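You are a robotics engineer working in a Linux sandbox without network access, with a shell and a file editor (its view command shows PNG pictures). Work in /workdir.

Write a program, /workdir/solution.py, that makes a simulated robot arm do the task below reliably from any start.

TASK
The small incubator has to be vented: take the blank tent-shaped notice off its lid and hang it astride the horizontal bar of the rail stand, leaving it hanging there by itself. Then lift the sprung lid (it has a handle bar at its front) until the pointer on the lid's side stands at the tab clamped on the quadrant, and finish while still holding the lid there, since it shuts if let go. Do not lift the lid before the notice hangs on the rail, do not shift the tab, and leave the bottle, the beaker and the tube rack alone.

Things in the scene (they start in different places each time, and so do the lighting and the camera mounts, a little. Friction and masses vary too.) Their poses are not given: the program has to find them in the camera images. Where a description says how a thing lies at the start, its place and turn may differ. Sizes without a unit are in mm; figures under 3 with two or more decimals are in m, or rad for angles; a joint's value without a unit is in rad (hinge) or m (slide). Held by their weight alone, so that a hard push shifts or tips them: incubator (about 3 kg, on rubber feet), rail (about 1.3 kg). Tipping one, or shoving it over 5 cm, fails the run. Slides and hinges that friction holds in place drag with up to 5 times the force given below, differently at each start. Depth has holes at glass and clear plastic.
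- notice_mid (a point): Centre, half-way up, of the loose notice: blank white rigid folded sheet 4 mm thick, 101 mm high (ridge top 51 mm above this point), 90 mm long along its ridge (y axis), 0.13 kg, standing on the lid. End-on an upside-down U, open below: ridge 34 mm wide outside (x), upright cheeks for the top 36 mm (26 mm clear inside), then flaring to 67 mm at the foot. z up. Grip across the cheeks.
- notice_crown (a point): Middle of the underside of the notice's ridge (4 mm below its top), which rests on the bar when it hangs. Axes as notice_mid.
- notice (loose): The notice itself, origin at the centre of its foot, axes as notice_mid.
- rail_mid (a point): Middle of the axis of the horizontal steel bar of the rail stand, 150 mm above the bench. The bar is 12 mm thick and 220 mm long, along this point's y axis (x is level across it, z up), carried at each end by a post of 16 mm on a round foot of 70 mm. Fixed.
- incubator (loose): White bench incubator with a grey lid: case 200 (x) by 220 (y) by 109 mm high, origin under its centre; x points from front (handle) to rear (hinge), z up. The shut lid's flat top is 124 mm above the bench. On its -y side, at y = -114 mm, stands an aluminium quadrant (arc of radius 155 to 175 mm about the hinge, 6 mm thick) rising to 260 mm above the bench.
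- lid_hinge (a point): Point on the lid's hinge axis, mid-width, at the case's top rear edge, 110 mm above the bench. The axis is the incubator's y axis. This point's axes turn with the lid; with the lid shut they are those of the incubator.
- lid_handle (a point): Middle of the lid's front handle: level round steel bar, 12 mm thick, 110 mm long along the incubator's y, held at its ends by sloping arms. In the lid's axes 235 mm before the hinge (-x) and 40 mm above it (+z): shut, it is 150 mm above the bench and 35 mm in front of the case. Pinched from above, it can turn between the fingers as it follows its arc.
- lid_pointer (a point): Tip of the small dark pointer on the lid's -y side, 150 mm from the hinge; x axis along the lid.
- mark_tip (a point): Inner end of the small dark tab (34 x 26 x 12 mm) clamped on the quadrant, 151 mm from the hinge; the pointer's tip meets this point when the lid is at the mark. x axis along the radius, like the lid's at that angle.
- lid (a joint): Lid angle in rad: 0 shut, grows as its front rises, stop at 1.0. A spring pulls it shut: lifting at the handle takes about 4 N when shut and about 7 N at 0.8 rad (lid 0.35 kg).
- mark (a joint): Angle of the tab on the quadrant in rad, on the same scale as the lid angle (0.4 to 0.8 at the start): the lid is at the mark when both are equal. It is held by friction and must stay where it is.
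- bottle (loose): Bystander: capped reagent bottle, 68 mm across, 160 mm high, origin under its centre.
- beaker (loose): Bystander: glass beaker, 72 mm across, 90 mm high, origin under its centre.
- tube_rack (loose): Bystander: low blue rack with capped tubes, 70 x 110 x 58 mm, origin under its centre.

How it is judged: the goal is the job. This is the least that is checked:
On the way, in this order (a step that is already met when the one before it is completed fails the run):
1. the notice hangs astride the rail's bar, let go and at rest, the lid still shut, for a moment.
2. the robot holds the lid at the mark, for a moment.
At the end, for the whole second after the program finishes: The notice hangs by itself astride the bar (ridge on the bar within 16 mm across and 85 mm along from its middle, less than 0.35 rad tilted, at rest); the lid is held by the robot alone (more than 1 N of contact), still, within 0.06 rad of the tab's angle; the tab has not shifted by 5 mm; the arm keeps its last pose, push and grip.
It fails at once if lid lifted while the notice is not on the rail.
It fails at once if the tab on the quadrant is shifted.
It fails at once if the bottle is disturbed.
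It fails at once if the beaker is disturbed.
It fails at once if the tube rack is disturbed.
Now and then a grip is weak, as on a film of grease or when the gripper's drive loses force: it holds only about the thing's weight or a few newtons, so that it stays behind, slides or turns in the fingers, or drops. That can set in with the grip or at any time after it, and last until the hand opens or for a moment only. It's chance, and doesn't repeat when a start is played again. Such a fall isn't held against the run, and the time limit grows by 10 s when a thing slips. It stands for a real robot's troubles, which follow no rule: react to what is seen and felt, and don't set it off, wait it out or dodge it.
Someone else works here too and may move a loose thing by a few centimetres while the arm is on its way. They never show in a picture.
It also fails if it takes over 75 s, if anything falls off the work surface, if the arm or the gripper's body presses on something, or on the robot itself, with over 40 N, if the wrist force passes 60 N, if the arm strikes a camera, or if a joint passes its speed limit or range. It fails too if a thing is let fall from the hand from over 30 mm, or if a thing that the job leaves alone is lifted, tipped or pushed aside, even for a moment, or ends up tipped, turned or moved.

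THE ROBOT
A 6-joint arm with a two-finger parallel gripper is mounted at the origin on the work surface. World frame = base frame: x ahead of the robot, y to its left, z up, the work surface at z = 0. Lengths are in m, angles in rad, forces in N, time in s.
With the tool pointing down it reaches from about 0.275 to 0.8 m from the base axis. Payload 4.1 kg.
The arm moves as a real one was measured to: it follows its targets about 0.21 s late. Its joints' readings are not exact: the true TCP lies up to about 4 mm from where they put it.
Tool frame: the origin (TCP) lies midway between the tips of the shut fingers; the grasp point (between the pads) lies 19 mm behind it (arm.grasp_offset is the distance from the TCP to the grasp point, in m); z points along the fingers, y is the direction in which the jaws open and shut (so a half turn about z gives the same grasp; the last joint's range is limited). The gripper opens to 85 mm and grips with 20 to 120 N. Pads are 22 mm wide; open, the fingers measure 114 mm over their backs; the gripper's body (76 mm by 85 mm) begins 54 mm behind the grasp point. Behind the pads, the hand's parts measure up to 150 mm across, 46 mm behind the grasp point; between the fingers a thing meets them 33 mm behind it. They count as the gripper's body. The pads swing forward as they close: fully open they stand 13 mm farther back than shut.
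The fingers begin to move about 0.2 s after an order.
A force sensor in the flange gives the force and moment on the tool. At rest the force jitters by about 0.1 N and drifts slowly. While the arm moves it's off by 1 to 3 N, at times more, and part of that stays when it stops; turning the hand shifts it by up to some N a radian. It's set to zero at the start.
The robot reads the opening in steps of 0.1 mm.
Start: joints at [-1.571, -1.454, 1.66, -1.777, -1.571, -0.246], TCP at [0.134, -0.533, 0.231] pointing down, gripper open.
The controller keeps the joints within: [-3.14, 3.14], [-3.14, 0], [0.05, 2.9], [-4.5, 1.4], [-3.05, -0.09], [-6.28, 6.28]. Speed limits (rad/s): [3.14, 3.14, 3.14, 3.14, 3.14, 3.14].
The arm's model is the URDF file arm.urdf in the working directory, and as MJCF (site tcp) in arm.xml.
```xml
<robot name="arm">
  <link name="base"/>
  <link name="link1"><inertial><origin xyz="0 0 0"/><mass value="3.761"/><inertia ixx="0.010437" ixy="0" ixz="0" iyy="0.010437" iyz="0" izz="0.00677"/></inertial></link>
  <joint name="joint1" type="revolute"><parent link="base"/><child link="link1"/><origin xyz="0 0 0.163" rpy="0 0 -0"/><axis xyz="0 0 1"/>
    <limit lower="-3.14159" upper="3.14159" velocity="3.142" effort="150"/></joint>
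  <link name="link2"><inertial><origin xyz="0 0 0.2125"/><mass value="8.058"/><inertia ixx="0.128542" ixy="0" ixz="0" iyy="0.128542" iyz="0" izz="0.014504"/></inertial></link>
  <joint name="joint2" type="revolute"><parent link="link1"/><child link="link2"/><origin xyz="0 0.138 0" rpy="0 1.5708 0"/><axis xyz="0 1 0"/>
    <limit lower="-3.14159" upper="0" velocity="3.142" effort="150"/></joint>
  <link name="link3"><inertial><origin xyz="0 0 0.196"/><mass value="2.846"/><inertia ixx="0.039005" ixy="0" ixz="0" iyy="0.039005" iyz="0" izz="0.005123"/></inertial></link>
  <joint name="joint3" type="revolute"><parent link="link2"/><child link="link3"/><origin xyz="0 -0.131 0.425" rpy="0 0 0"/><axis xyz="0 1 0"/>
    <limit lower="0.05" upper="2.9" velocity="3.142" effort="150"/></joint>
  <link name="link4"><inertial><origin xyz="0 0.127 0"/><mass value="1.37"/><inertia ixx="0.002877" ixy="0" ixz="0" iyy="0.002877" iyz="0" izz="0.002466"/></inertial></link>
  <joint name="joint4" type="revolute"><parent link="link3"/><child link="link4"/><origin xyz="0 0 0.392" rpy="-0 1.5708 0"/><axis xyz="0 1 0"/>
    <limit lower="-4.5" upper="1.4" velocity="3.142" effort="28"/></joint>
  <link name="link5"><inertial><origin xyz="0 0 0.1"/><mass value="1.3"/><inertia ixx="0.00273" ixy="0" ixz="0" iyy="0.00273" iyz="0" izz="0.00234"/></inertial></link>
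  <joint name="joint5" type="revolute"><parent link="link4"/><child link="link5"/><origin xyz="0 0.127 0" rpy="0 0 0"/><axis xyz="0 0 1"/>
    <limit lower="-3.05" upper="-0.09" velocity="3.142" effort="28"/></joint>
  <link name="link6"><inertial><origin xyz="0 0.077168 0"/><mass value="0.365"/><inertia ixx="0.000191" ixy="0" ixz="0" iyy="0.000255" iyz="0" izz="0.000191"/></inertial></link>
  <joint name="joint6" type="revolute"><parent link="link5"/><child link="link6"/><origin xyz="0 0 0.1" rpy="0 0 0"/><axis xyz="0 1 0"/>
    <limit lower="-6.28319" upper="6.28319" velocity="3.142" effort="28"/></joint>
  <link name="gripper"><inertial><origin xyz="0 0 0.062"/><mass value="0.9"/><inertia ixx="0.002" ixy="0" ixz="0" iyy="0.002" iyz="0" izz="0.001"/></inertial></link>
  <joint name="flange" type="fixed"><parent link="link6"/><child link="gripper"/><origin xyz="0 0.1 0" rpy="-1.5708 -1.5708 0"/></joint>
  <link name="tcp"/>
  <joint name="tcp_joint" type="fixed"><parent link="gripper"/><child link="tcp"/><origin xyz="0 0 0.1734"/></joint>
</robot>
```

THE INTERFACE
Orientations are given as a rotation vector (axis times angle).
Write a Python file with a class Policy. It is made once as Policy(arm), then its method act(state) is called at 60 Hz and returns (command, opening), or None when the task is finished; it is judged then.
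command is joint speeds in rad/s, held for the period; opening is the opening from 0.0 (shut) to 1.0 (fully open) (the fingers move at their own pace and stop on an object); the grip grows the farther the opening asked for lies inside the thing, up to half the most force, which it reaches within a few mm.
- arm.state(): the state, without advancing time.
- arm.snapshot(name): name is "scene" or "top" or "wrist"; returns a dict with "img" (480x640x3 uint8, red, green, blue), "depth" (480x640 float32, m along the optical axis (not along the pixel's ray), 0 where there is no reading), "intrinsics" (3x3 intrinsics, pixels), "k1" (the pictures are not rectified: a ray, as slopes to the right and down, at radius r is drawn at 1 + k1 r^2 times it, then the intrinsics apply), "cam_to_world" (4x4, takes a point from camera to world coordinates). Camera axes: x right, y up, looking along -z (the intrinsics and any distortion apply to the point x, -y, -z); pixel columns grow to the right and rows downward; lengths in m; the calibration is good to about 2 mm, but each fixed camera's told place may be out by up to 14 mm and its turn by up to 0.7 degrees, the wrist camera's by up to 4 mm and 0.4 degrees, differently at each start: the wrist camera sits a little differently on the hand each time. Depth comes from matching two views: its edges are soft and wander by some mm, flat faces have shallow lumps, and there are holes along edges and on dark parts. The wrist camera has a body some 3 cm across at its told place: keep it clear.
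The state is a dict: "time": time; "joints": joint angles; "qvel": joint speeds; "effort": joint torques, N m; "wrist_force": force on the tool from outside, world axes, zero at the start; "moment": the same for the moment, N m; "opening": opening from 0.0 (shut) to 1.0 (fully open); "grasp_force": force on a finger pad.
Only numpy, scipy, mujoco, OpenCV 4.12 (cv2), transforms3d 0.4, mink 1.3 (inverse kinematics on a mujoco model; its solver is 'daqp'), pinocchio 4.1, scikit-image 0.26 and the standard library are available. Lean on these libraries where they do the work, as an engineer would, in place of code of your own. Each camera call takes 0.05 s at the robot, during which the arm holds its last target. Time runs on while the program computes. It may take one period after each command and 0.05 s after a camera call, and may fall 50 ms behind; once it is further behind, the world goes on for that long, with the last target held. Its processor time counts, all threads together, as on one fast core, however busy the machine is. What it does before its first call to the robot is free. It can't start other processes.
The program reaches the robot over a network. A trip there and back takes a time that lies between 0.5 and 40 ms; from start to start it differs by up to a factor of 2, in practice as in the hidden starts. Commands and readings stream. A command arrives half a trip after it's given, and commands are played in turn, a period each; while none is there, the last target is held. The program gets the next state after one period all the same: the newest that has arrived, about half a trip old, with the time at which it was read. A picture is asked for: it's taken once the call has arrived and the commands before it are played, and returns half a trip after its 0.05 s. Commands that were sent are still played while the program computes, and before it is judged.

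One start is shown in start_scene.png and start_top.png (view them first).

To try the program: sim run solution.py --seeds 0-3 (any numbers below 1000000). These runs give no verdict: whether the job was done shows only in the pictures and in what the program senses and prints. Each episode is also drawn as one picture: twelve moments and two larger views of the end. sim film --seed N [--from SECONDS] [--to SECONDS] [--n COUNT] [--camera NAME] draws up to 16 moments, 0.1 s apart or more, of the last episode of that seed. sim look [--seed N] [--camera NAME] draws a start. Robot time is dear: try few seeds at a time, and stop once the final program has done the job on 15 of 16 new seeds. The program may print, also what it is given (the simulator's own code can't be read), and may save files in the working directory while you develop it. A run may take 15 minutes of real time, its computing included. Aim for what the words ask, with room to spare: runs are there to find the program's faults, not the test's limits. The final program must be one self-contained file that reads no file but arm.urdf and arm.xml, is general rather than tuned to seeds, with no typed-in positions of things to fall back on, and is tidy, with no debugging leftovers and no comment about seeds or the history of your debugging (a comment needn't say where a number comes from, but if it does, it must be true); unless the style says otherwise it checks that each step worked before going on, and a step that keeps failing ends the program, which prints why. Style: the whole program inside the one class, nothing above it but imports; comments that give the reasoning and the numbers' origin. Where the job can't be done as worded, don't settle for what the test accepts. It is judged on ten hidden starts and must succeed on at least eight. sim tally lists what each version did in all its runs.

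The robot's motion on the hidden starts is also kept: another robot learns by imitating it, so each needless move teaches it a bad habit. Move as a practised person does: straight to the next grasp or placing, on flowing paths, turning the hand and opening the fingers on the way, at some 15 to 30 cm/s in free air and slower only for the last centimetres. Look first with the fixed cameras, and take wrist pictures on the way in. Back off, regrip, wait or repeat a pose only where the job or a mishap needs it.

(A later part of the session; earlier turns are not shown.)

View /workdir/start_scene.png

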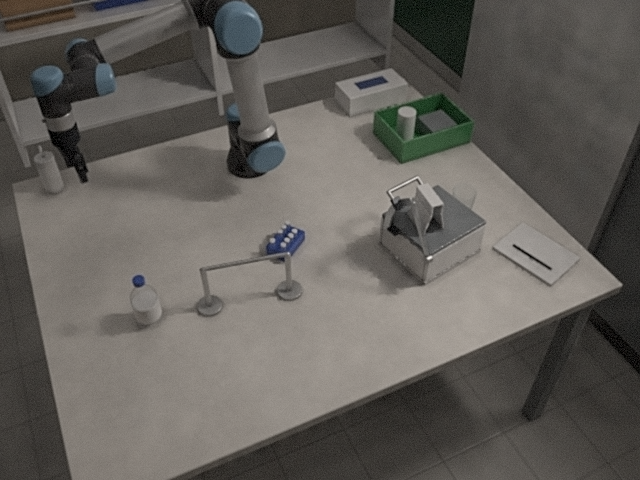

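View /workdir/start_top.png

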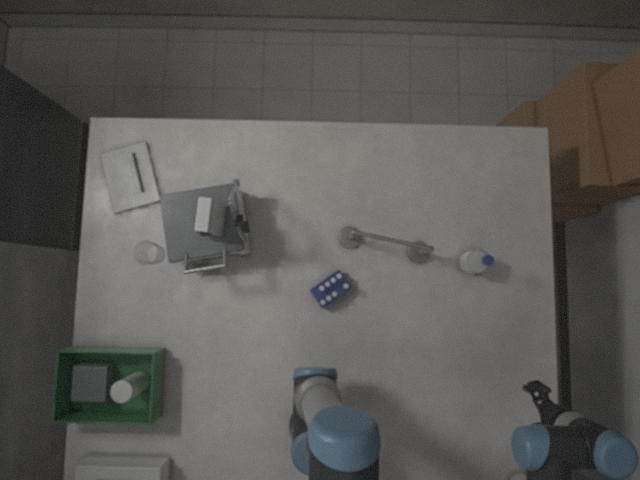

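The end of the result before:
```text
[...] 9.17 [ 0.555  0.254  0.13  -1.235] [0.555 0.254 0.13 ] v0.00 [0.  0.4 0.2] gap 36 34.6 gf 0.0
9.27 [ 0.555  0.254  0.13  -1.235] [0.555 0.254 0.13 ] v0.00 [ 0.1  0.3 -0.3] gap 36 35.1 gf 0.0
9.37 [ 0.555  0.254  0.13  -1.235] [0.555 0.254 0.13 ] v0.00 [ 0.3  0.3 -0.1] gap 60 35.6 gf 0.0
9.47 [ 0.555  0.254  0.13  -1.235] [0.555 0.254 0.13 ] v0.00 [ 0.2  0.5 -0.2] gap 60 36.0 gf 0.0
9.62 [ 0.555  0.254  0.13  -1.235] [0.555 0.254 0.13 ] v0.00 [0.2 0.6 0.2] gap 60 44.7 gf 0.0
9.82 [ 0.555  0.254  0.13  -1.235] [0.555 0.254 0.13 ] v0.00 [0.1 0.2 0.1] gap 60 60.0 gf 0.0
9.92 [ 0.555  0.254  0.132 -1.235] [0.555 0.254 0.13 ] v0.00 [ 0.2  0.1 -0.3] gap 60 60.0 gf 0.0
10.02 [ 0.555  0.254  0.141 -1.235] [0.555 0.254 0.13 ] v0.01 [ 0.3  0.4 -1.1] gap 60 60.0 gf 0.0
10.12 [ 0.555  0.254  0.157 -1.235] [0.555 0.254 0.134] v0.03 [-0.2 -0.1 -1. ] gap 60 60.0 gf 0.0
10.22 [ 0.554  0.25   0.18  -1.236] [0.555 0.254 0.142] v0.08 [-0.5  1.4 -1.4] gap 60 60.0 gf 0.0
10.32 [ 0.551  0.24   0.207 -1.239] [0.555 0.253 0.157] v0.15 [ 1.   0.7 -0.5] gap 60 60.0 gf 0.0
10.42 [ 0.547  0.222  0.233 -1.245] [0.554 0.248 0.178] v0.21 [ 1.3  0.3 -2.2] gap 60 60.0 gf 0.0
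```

```bash
cd /workdir; sim run solution.py --seeds 200-215 > final.txt; grep -v drawn final.txt | grep -v printed | cut -c1-210 | sed 's/(forces smoothed.*limit)//'; cat > v4.py <<'E'
import cv2,numpy as np,re
fs=re.findall(r'picture: (\S+)',open('final.txt').read())
for k in (0,1):
    t=[]
    for f in fs[k*8:k*8+8]:
        im=cv2.imread(f);h=im.shape[0];a=im[h-450:];a=np.hstack([a[:300,100:450],cv2.resize(im[450:675,950:1200][40:190,20:220],(400,300)),cv2.resize(a[60:360,680:1130],(450,300))]);cv2.putText(a,f[-7:-4],(5,290),0,.8,(0,0,255),2);t.append(a)
    cv2.imwrite(f'end{k}.png',np.vstack([np.hstack(t[i:i+2]) for i in range(0,8,2)]))
E
python v4.py
```

View /workdir/end0.png

View /workdir/end1.png

```text
seed 200: ran (17.23 s, 0.06 s of it while the program computed)
  peaks : {'wrist_N': 10.34, 'joint_speed': 0.28}
    9.8 s: the notice hangs at rest on the bar
    15.9 s: holding the lid at 0.785 rad; the tab is at 0.796 rad
seed 201: ran (16.82 s, 0.06 s of it while the program computed)
  peaks : {'wrist_N': 12.78, 'joint_speed': 0.21}
    9.9 s: the notice hangs at rest on the bar
    15.5 s: holding the lid at 0.627 rad; the tab is at 0.632 rad
seed 202: ran (17.79 s, 0.06 s of it while the program computed)
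  peaks : {'wrist_N': 14.42, 'joint_speed': 0.28}
    10.3 s: the notice hangs at rest on the bar
    16.5 s: holding the lid at 0.620 rad; the tab is at 0.625 rad
seed 203: ran (17.68 s, 0.06 s of it while the program computed)
  peaks : {'wrist_N': 11.75, 'joint_speed': 0.3}; upsets: ['rail was moved 23 mm at 8.3 s']
    8.6 s: following the rail, which has shifted
    10.4 s: the notice hangs at rest on the bar
    16.4 s: holding the lid at 0.719 rad; the tab is at 0.727 rad
seed 204: ran (18.23 s)
  peaks : {'wrist_N': 11.79, 'joint_speed': 0.25}
    10.4 s: the notice hangs at rest on the bar
    16.9 s: holding the lid at 0.704 rad; the tab is at 0.716 rad
seed 205: ran (18.02 s, 0.05 s of it while the program computed)
  peaks : {'wrist_N': 14.35, 'joint_speed': 0.32}; upsets: ['rail was moved 21 mm at 8.3 s']
    8.8 s: following the rail, which has shifted
    10.5 s: the notice hangs at rest on the bar
    16.7 s: holding the lid at 0.542 rad; the tab is at 0.549 rad
seed 206: ran (19.8 s)
  peaks : {'wrist_N': 14.07, 'joint_speed': 0.22}; upsets: ['rail was moved 22 mm at 11.6 s']
    5.3 s: the notice slipped out of the fingers
    13.0 s: the notice hangs at rest on the bar
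    18.5 s: holding the lid at 0.538 rad; the tab is at 0.541 rad
seed 207: ran (18.09 s, 0.06 s of it while the program computed)
  peaks : {'wrist_N': 14.35, 'joint_speed': 0.4}; upsets: ['rail was moved 16 mm at 7.5 s']
    7.8 s: following the rail, which has shifted
    10.6 s: the notice hangs at rest on the bar
    16.8 s: holding the lid at 0.616 rad; the tab is at 0.618 rad
seed 208: ran (22.15 s)
  peaks : {'wrist_N': 10.07, 'joint_speed': 0.25}
    5.8 s: the notice slipped out of the fingers
    14.2 s: the notice hangs at rest on the bar
    20.9 s: holding the lid at 0.802 rad; the tab is at 0.810 rad
seed 209: ran (15.51 s)
  peaks : {'wrist_N': 12.68, 'joint_speed': 0.39}
    8.3 s: the notice hangs at rest on the bar
    14.2 s: holding the lid at 0.689 rad; the tab is at 0.701 rad
seed 210: ran (18.6 s, 0.05 s of it while the program computed)
  peaks : {'wrist_N': 11.87, 'joint_speed': 0.22}; upsets: ['rail was moved 23 mm at 7.6 s']
    2.5 s: the notice is not where it was last seen
    8.0 s: following the rail, which has shifted
    8.6 s: following the rail, which has shifted
    9.1 s: following the rail, which has shifted
    10.8 s: the notice hangs at rest on the bar
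    17.3 s: holding the lid at 0.747 rad; the tab is at 0.759 rad
seed 211: ran (17.32 s)
  peaks : {'wrist_N': 14.5, 'joint_speed': 0.21}; upsets: ['rail was moved 22 mm at 8.4 s']
    3.5 s: the notice is not where it was last seen
    8.8 s: following the rail, which has shifted
    10.7 s: the notice hangs at rest on the bar
    16.0 s: holding the lid at 0.528 rad; the tab is at 0.531 rad
seed 212: ran (15.3 s)
  peaks : {'wrist_N': 12.06, 'joint_speed': 0.27}
    8.2 s: the notice hangs at rest on the bar
    14.0 s: holding the lid at 0.506 rad; the tab is at 0.513 rad
seed 213: ran (15.86 s)
  peaks : {'wrist_N': 11.24, 'joint_speed': 0.41}
    8.3 s: the notice hangs at rest on the bar
    14.6 s: holding the lid at 0.782 rad; the tab is at 0.793 rad
seed 214: ran (18.25 s)
  peaks : {'wrist_N': 13.46, 'joint_speed': 0.24}; upsets: ['rail was moved 24 mm at 7.8 s']
    8.0 s: the rail is not where it was last seen
    10.9 s: the notice hangs at rest on the bar
    16.9 s: holding the lid at 0.614 rad; the tab is at 0.618 rad
seed 215: ran (19.33 s, 0.05 s of it while the program computed)
  peaks : {'wrist_N': 13.7, 'joint_speed': 0.34}; upsets: ['rail was moved 25 mm at 8.7 s']
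    8.8 s: following the rail, which has shifted
    11.8 s: the notice hangs at rest on the bar
    18.0 s: holding the lid at 0.459 rad; the tab is at 0.461 rad
16 run
```

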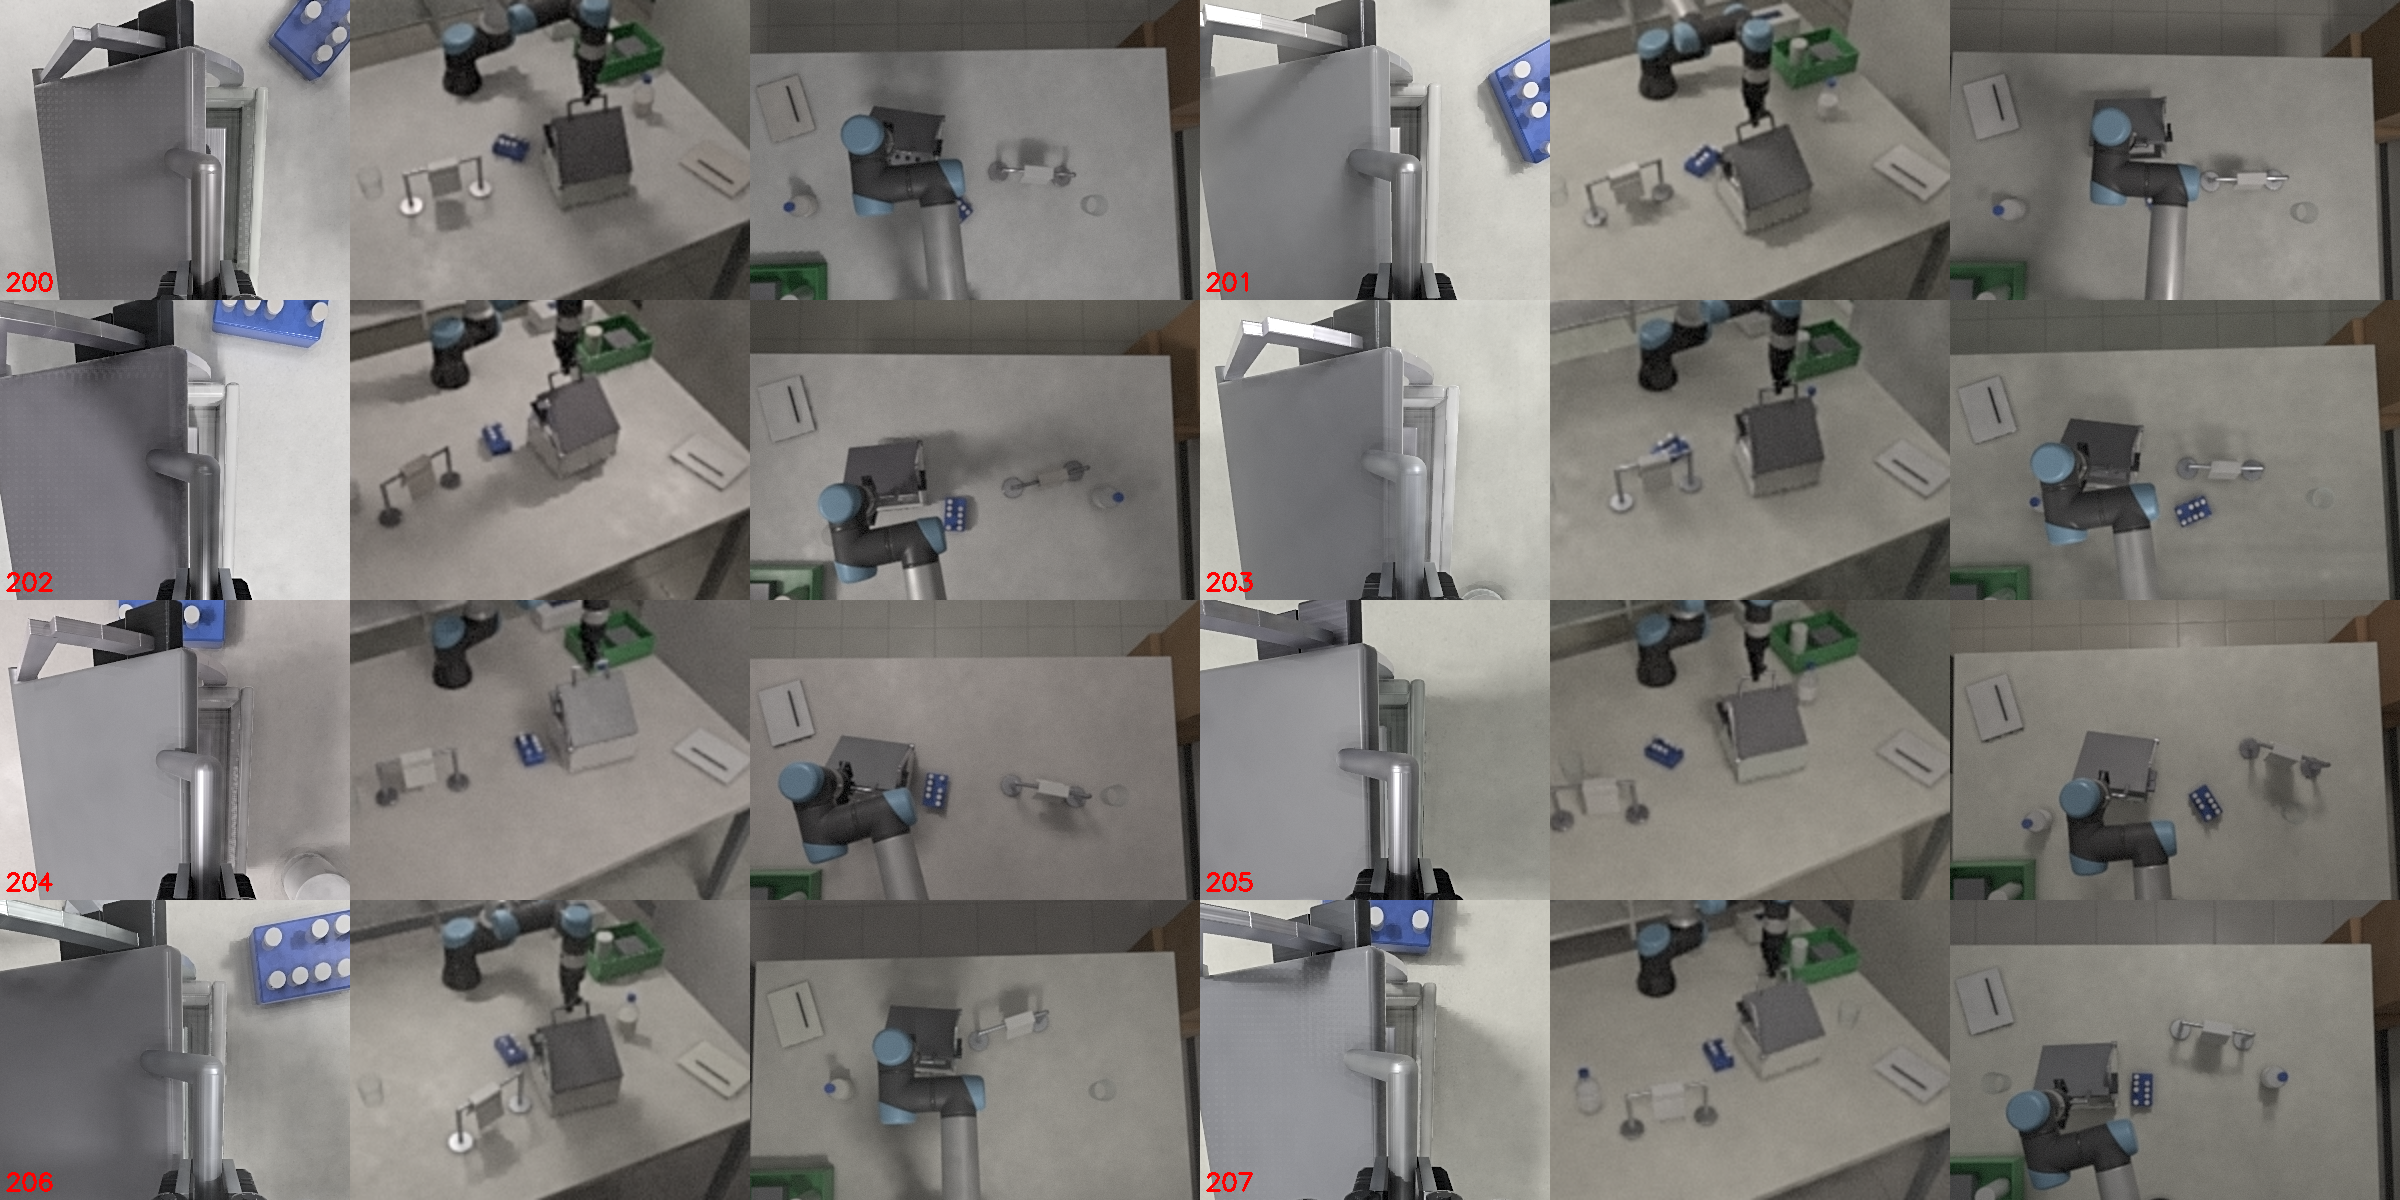

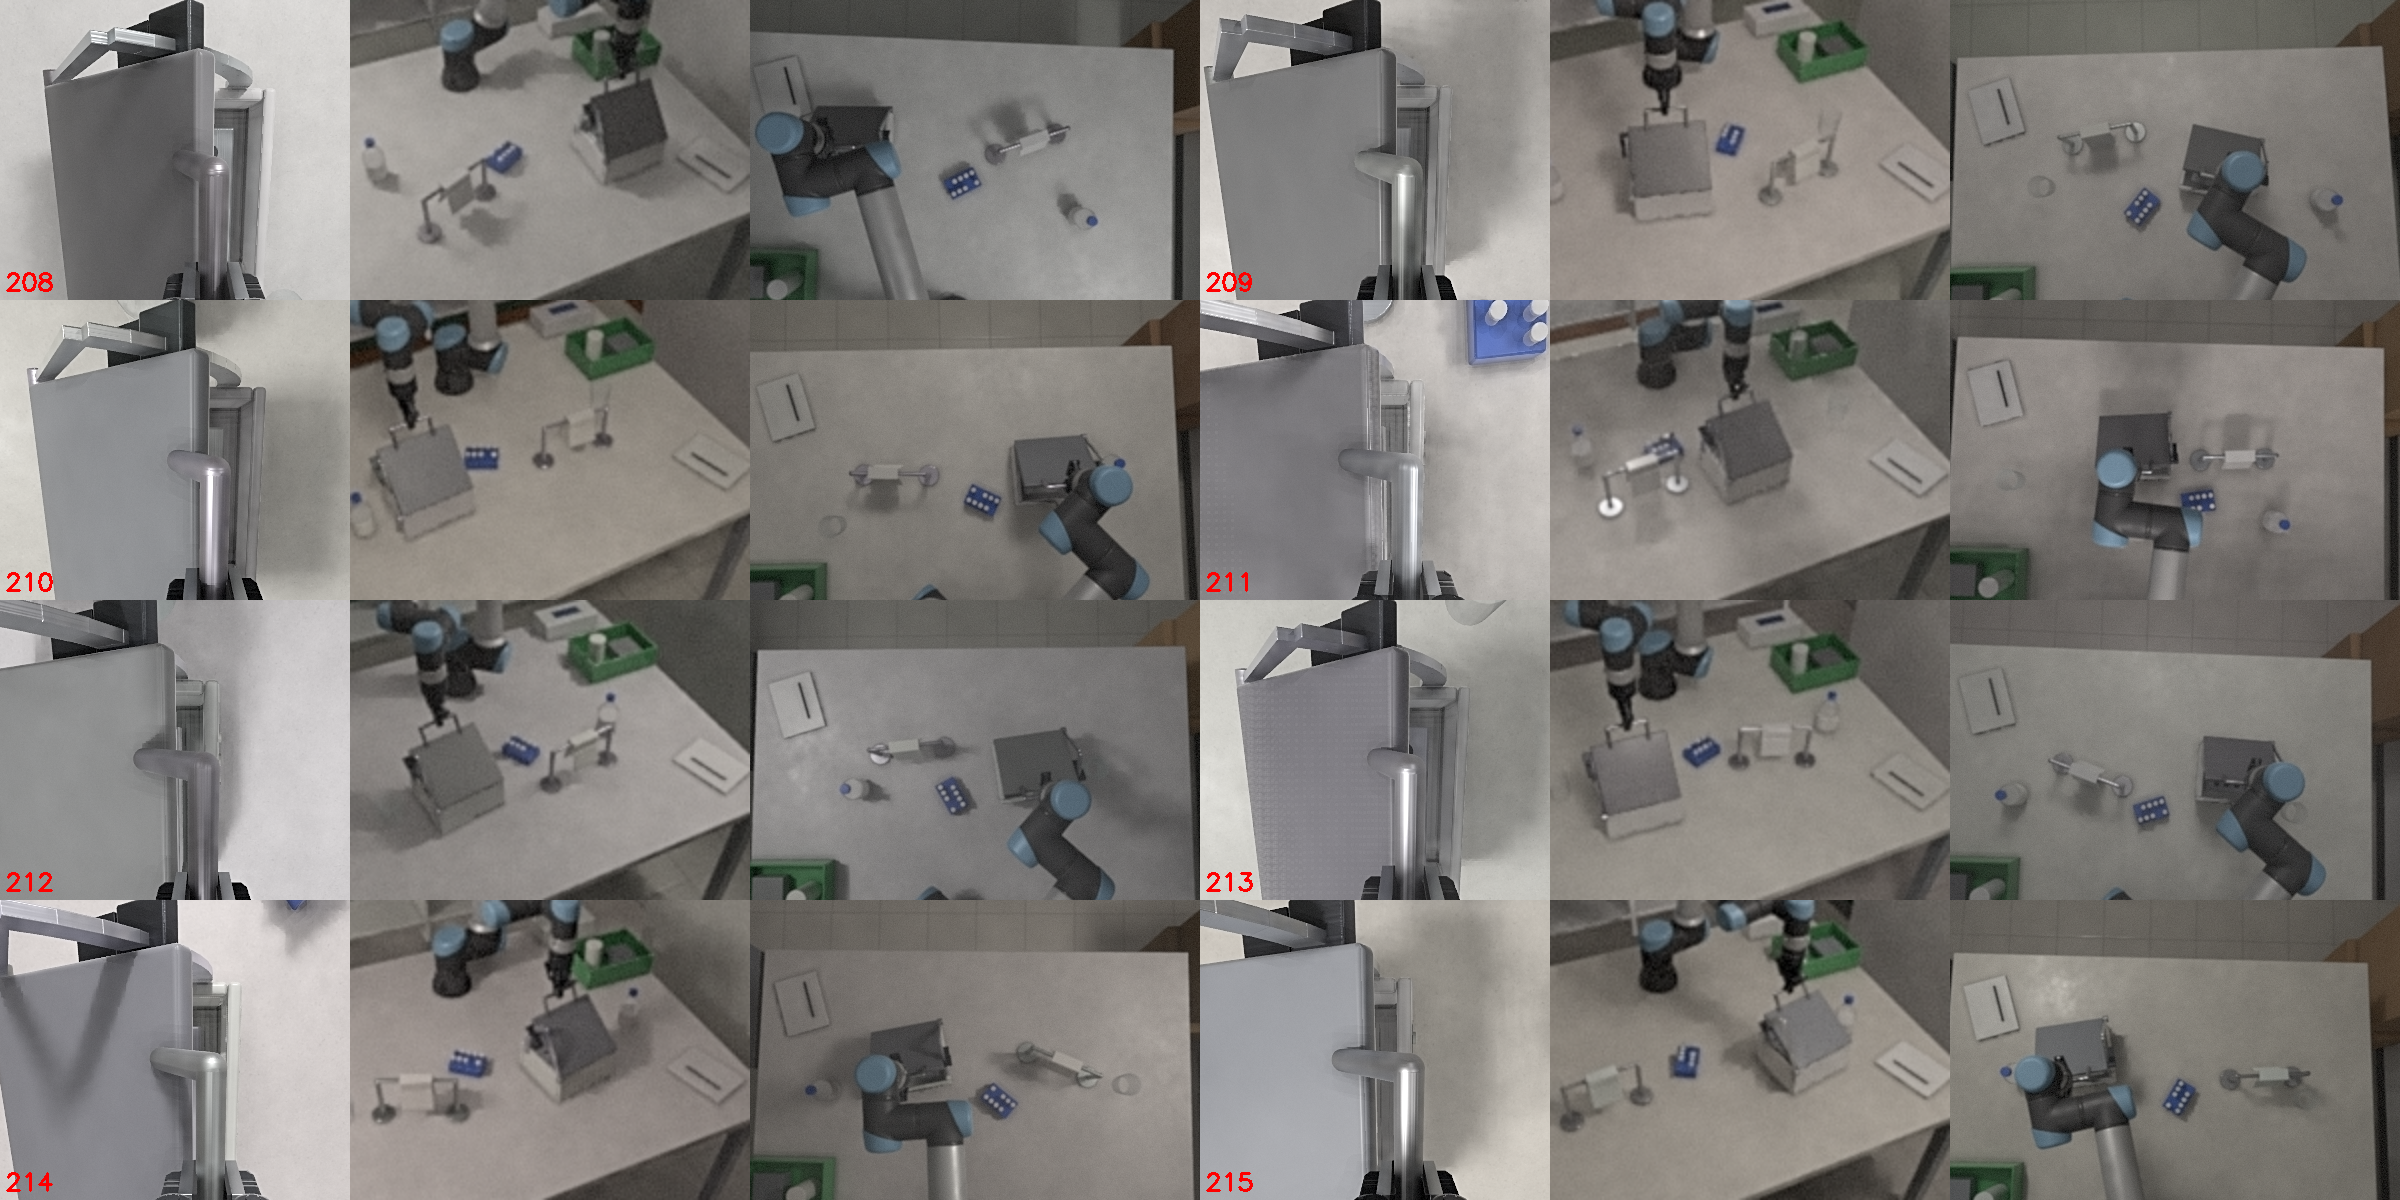

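```bash
cd /workdir; a=$(sim film --seed 206 --from 4.3 --to 7.6 --n 8 --camera wrist | cut -d' ' -f2); b=$(sim film --seed 208 --from 4.8 --to 8.2 --n 8 --camera wrist | cut -d' ' -f2); python -c "
import cv2,numpy as np;cv2.imwrite('t.png',np.vstack([cv2.imread('$a'),cv2.imread('$b')]))"; sim tally solution.py | tail -20; head -8 solution.py; grep -niE "seed|debug|pickle|open\(" solution.py; mkdir -p dev; mv cap.py explore.py dev.py devf.py devtail.py inj*.py v*.py u.py lg.py off.py rp.py summ.py go*.sh o.txt m_*.png data runs notes ex.pkl dev/; ls
```

View /workdir/t.png

```text
versions 1-10: 36 runs
version 11, devf.py: 1 runs, on seeds 14; peak wrist force 3 N, highest fall 0 mm, largest shift of a thing to be left alone 0 mm
version 12, devf.py: 1 runs, on seeds 14; peak wrist force 34 N, highest fall 0 mm, largest shift of a thing to be left alone 1 mm
version 13, devf.py: 3 runs, on seeds 10-12; peak wrist force 3 N, highest fall 149 mm, largest shift of a thing to be left alone 0 mm
version 14, devf.py: 3 runs, on seeds 12-14; peak wrist force 3 N, highest fall 0 mm, largest shift of a thing to be left alone 0 mm
version 15, devf.py: 1 runs, on seeds 14; peak wrist force 3 N, highest fall 0 mm, largest shift of a thing to be left alone 0 mm
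version 16, devf.py: 1 runs, on seeds 18; peak wrist force 14 N, highest fall 0 mm, largest shift of a thing to be left alone 4 mm
version 17, devf.py: 1 runs, on seeds 18; peak wrist force 3 N, highest fall 63 mm, largest shift of a thing to be left alone 0 mm
version 18, dev.py: 1 runs, on seeds 15; peak wrist force 10 N, highest fall 0 mm, largest shift of a thing to be left alone 0 mm
version 19, solution.py: 8 runs, on seeds 100-107; peak wrist force 14 N, highest fall 0 mm, largest shift of a thing to be left alone 0 mm
version 20, dev.py: 1 runs, on seeds 102; peak wrist force 15 N, highest fall 0 mm, largest shift of a thing to be left alone 0 mm
version 21, solution.py as it stands: 17 runs, on seeds 102,200-215; peak wrist force 14 N, highest fall 0 mm, largest shift of a thing to be left alone 1 mm
version 22, dev.py: 1 runs, on seeds 9; peak wrist force 11 N, highest fall 0 mm, largest shift of a thing to be left alone 0 mm
import cv2
import mink
import mujoco
import numpy as np
from scipy.optimize import least_squares


class Policy:
arm.urdf
arm.xml
dev
end0.png
end1.png
final.txt
pics
solution.py
start_scene.png
start_top.png
t.png
```

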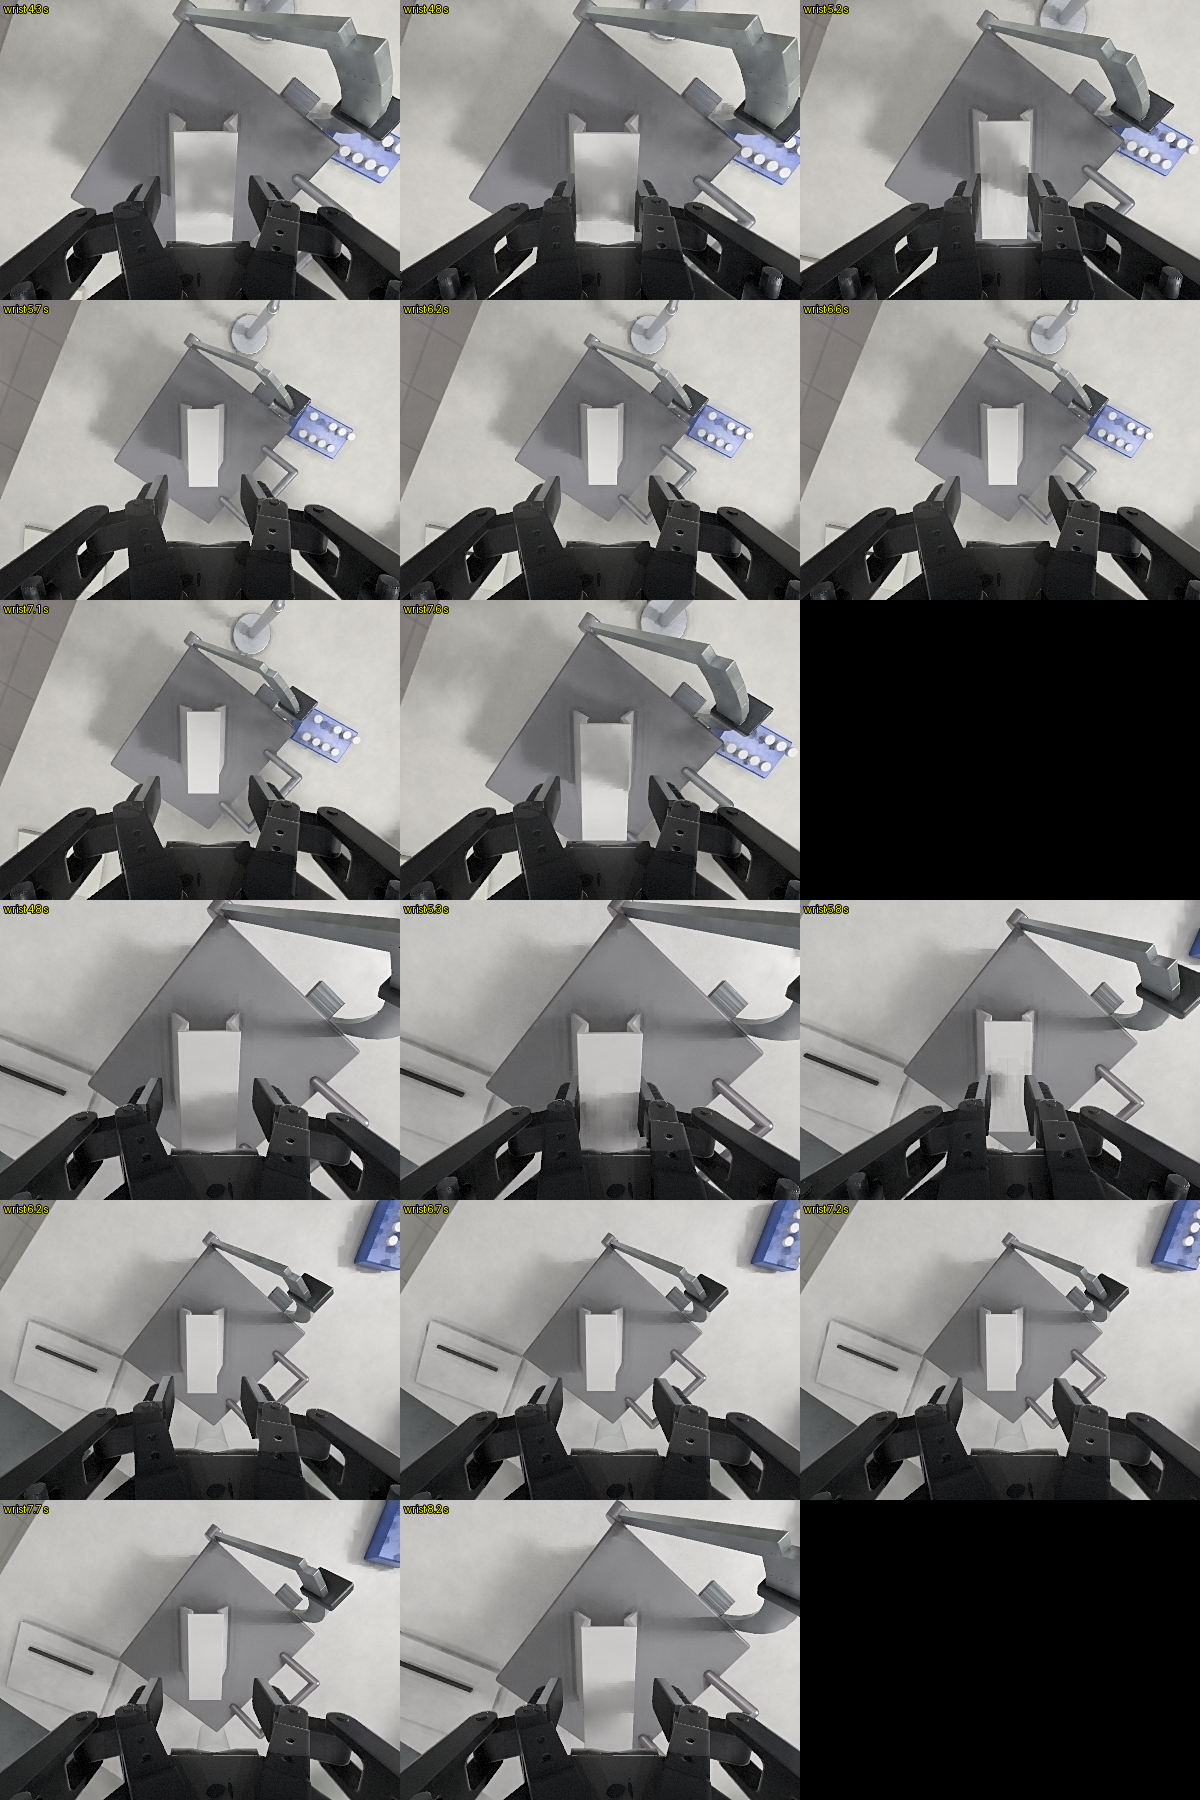

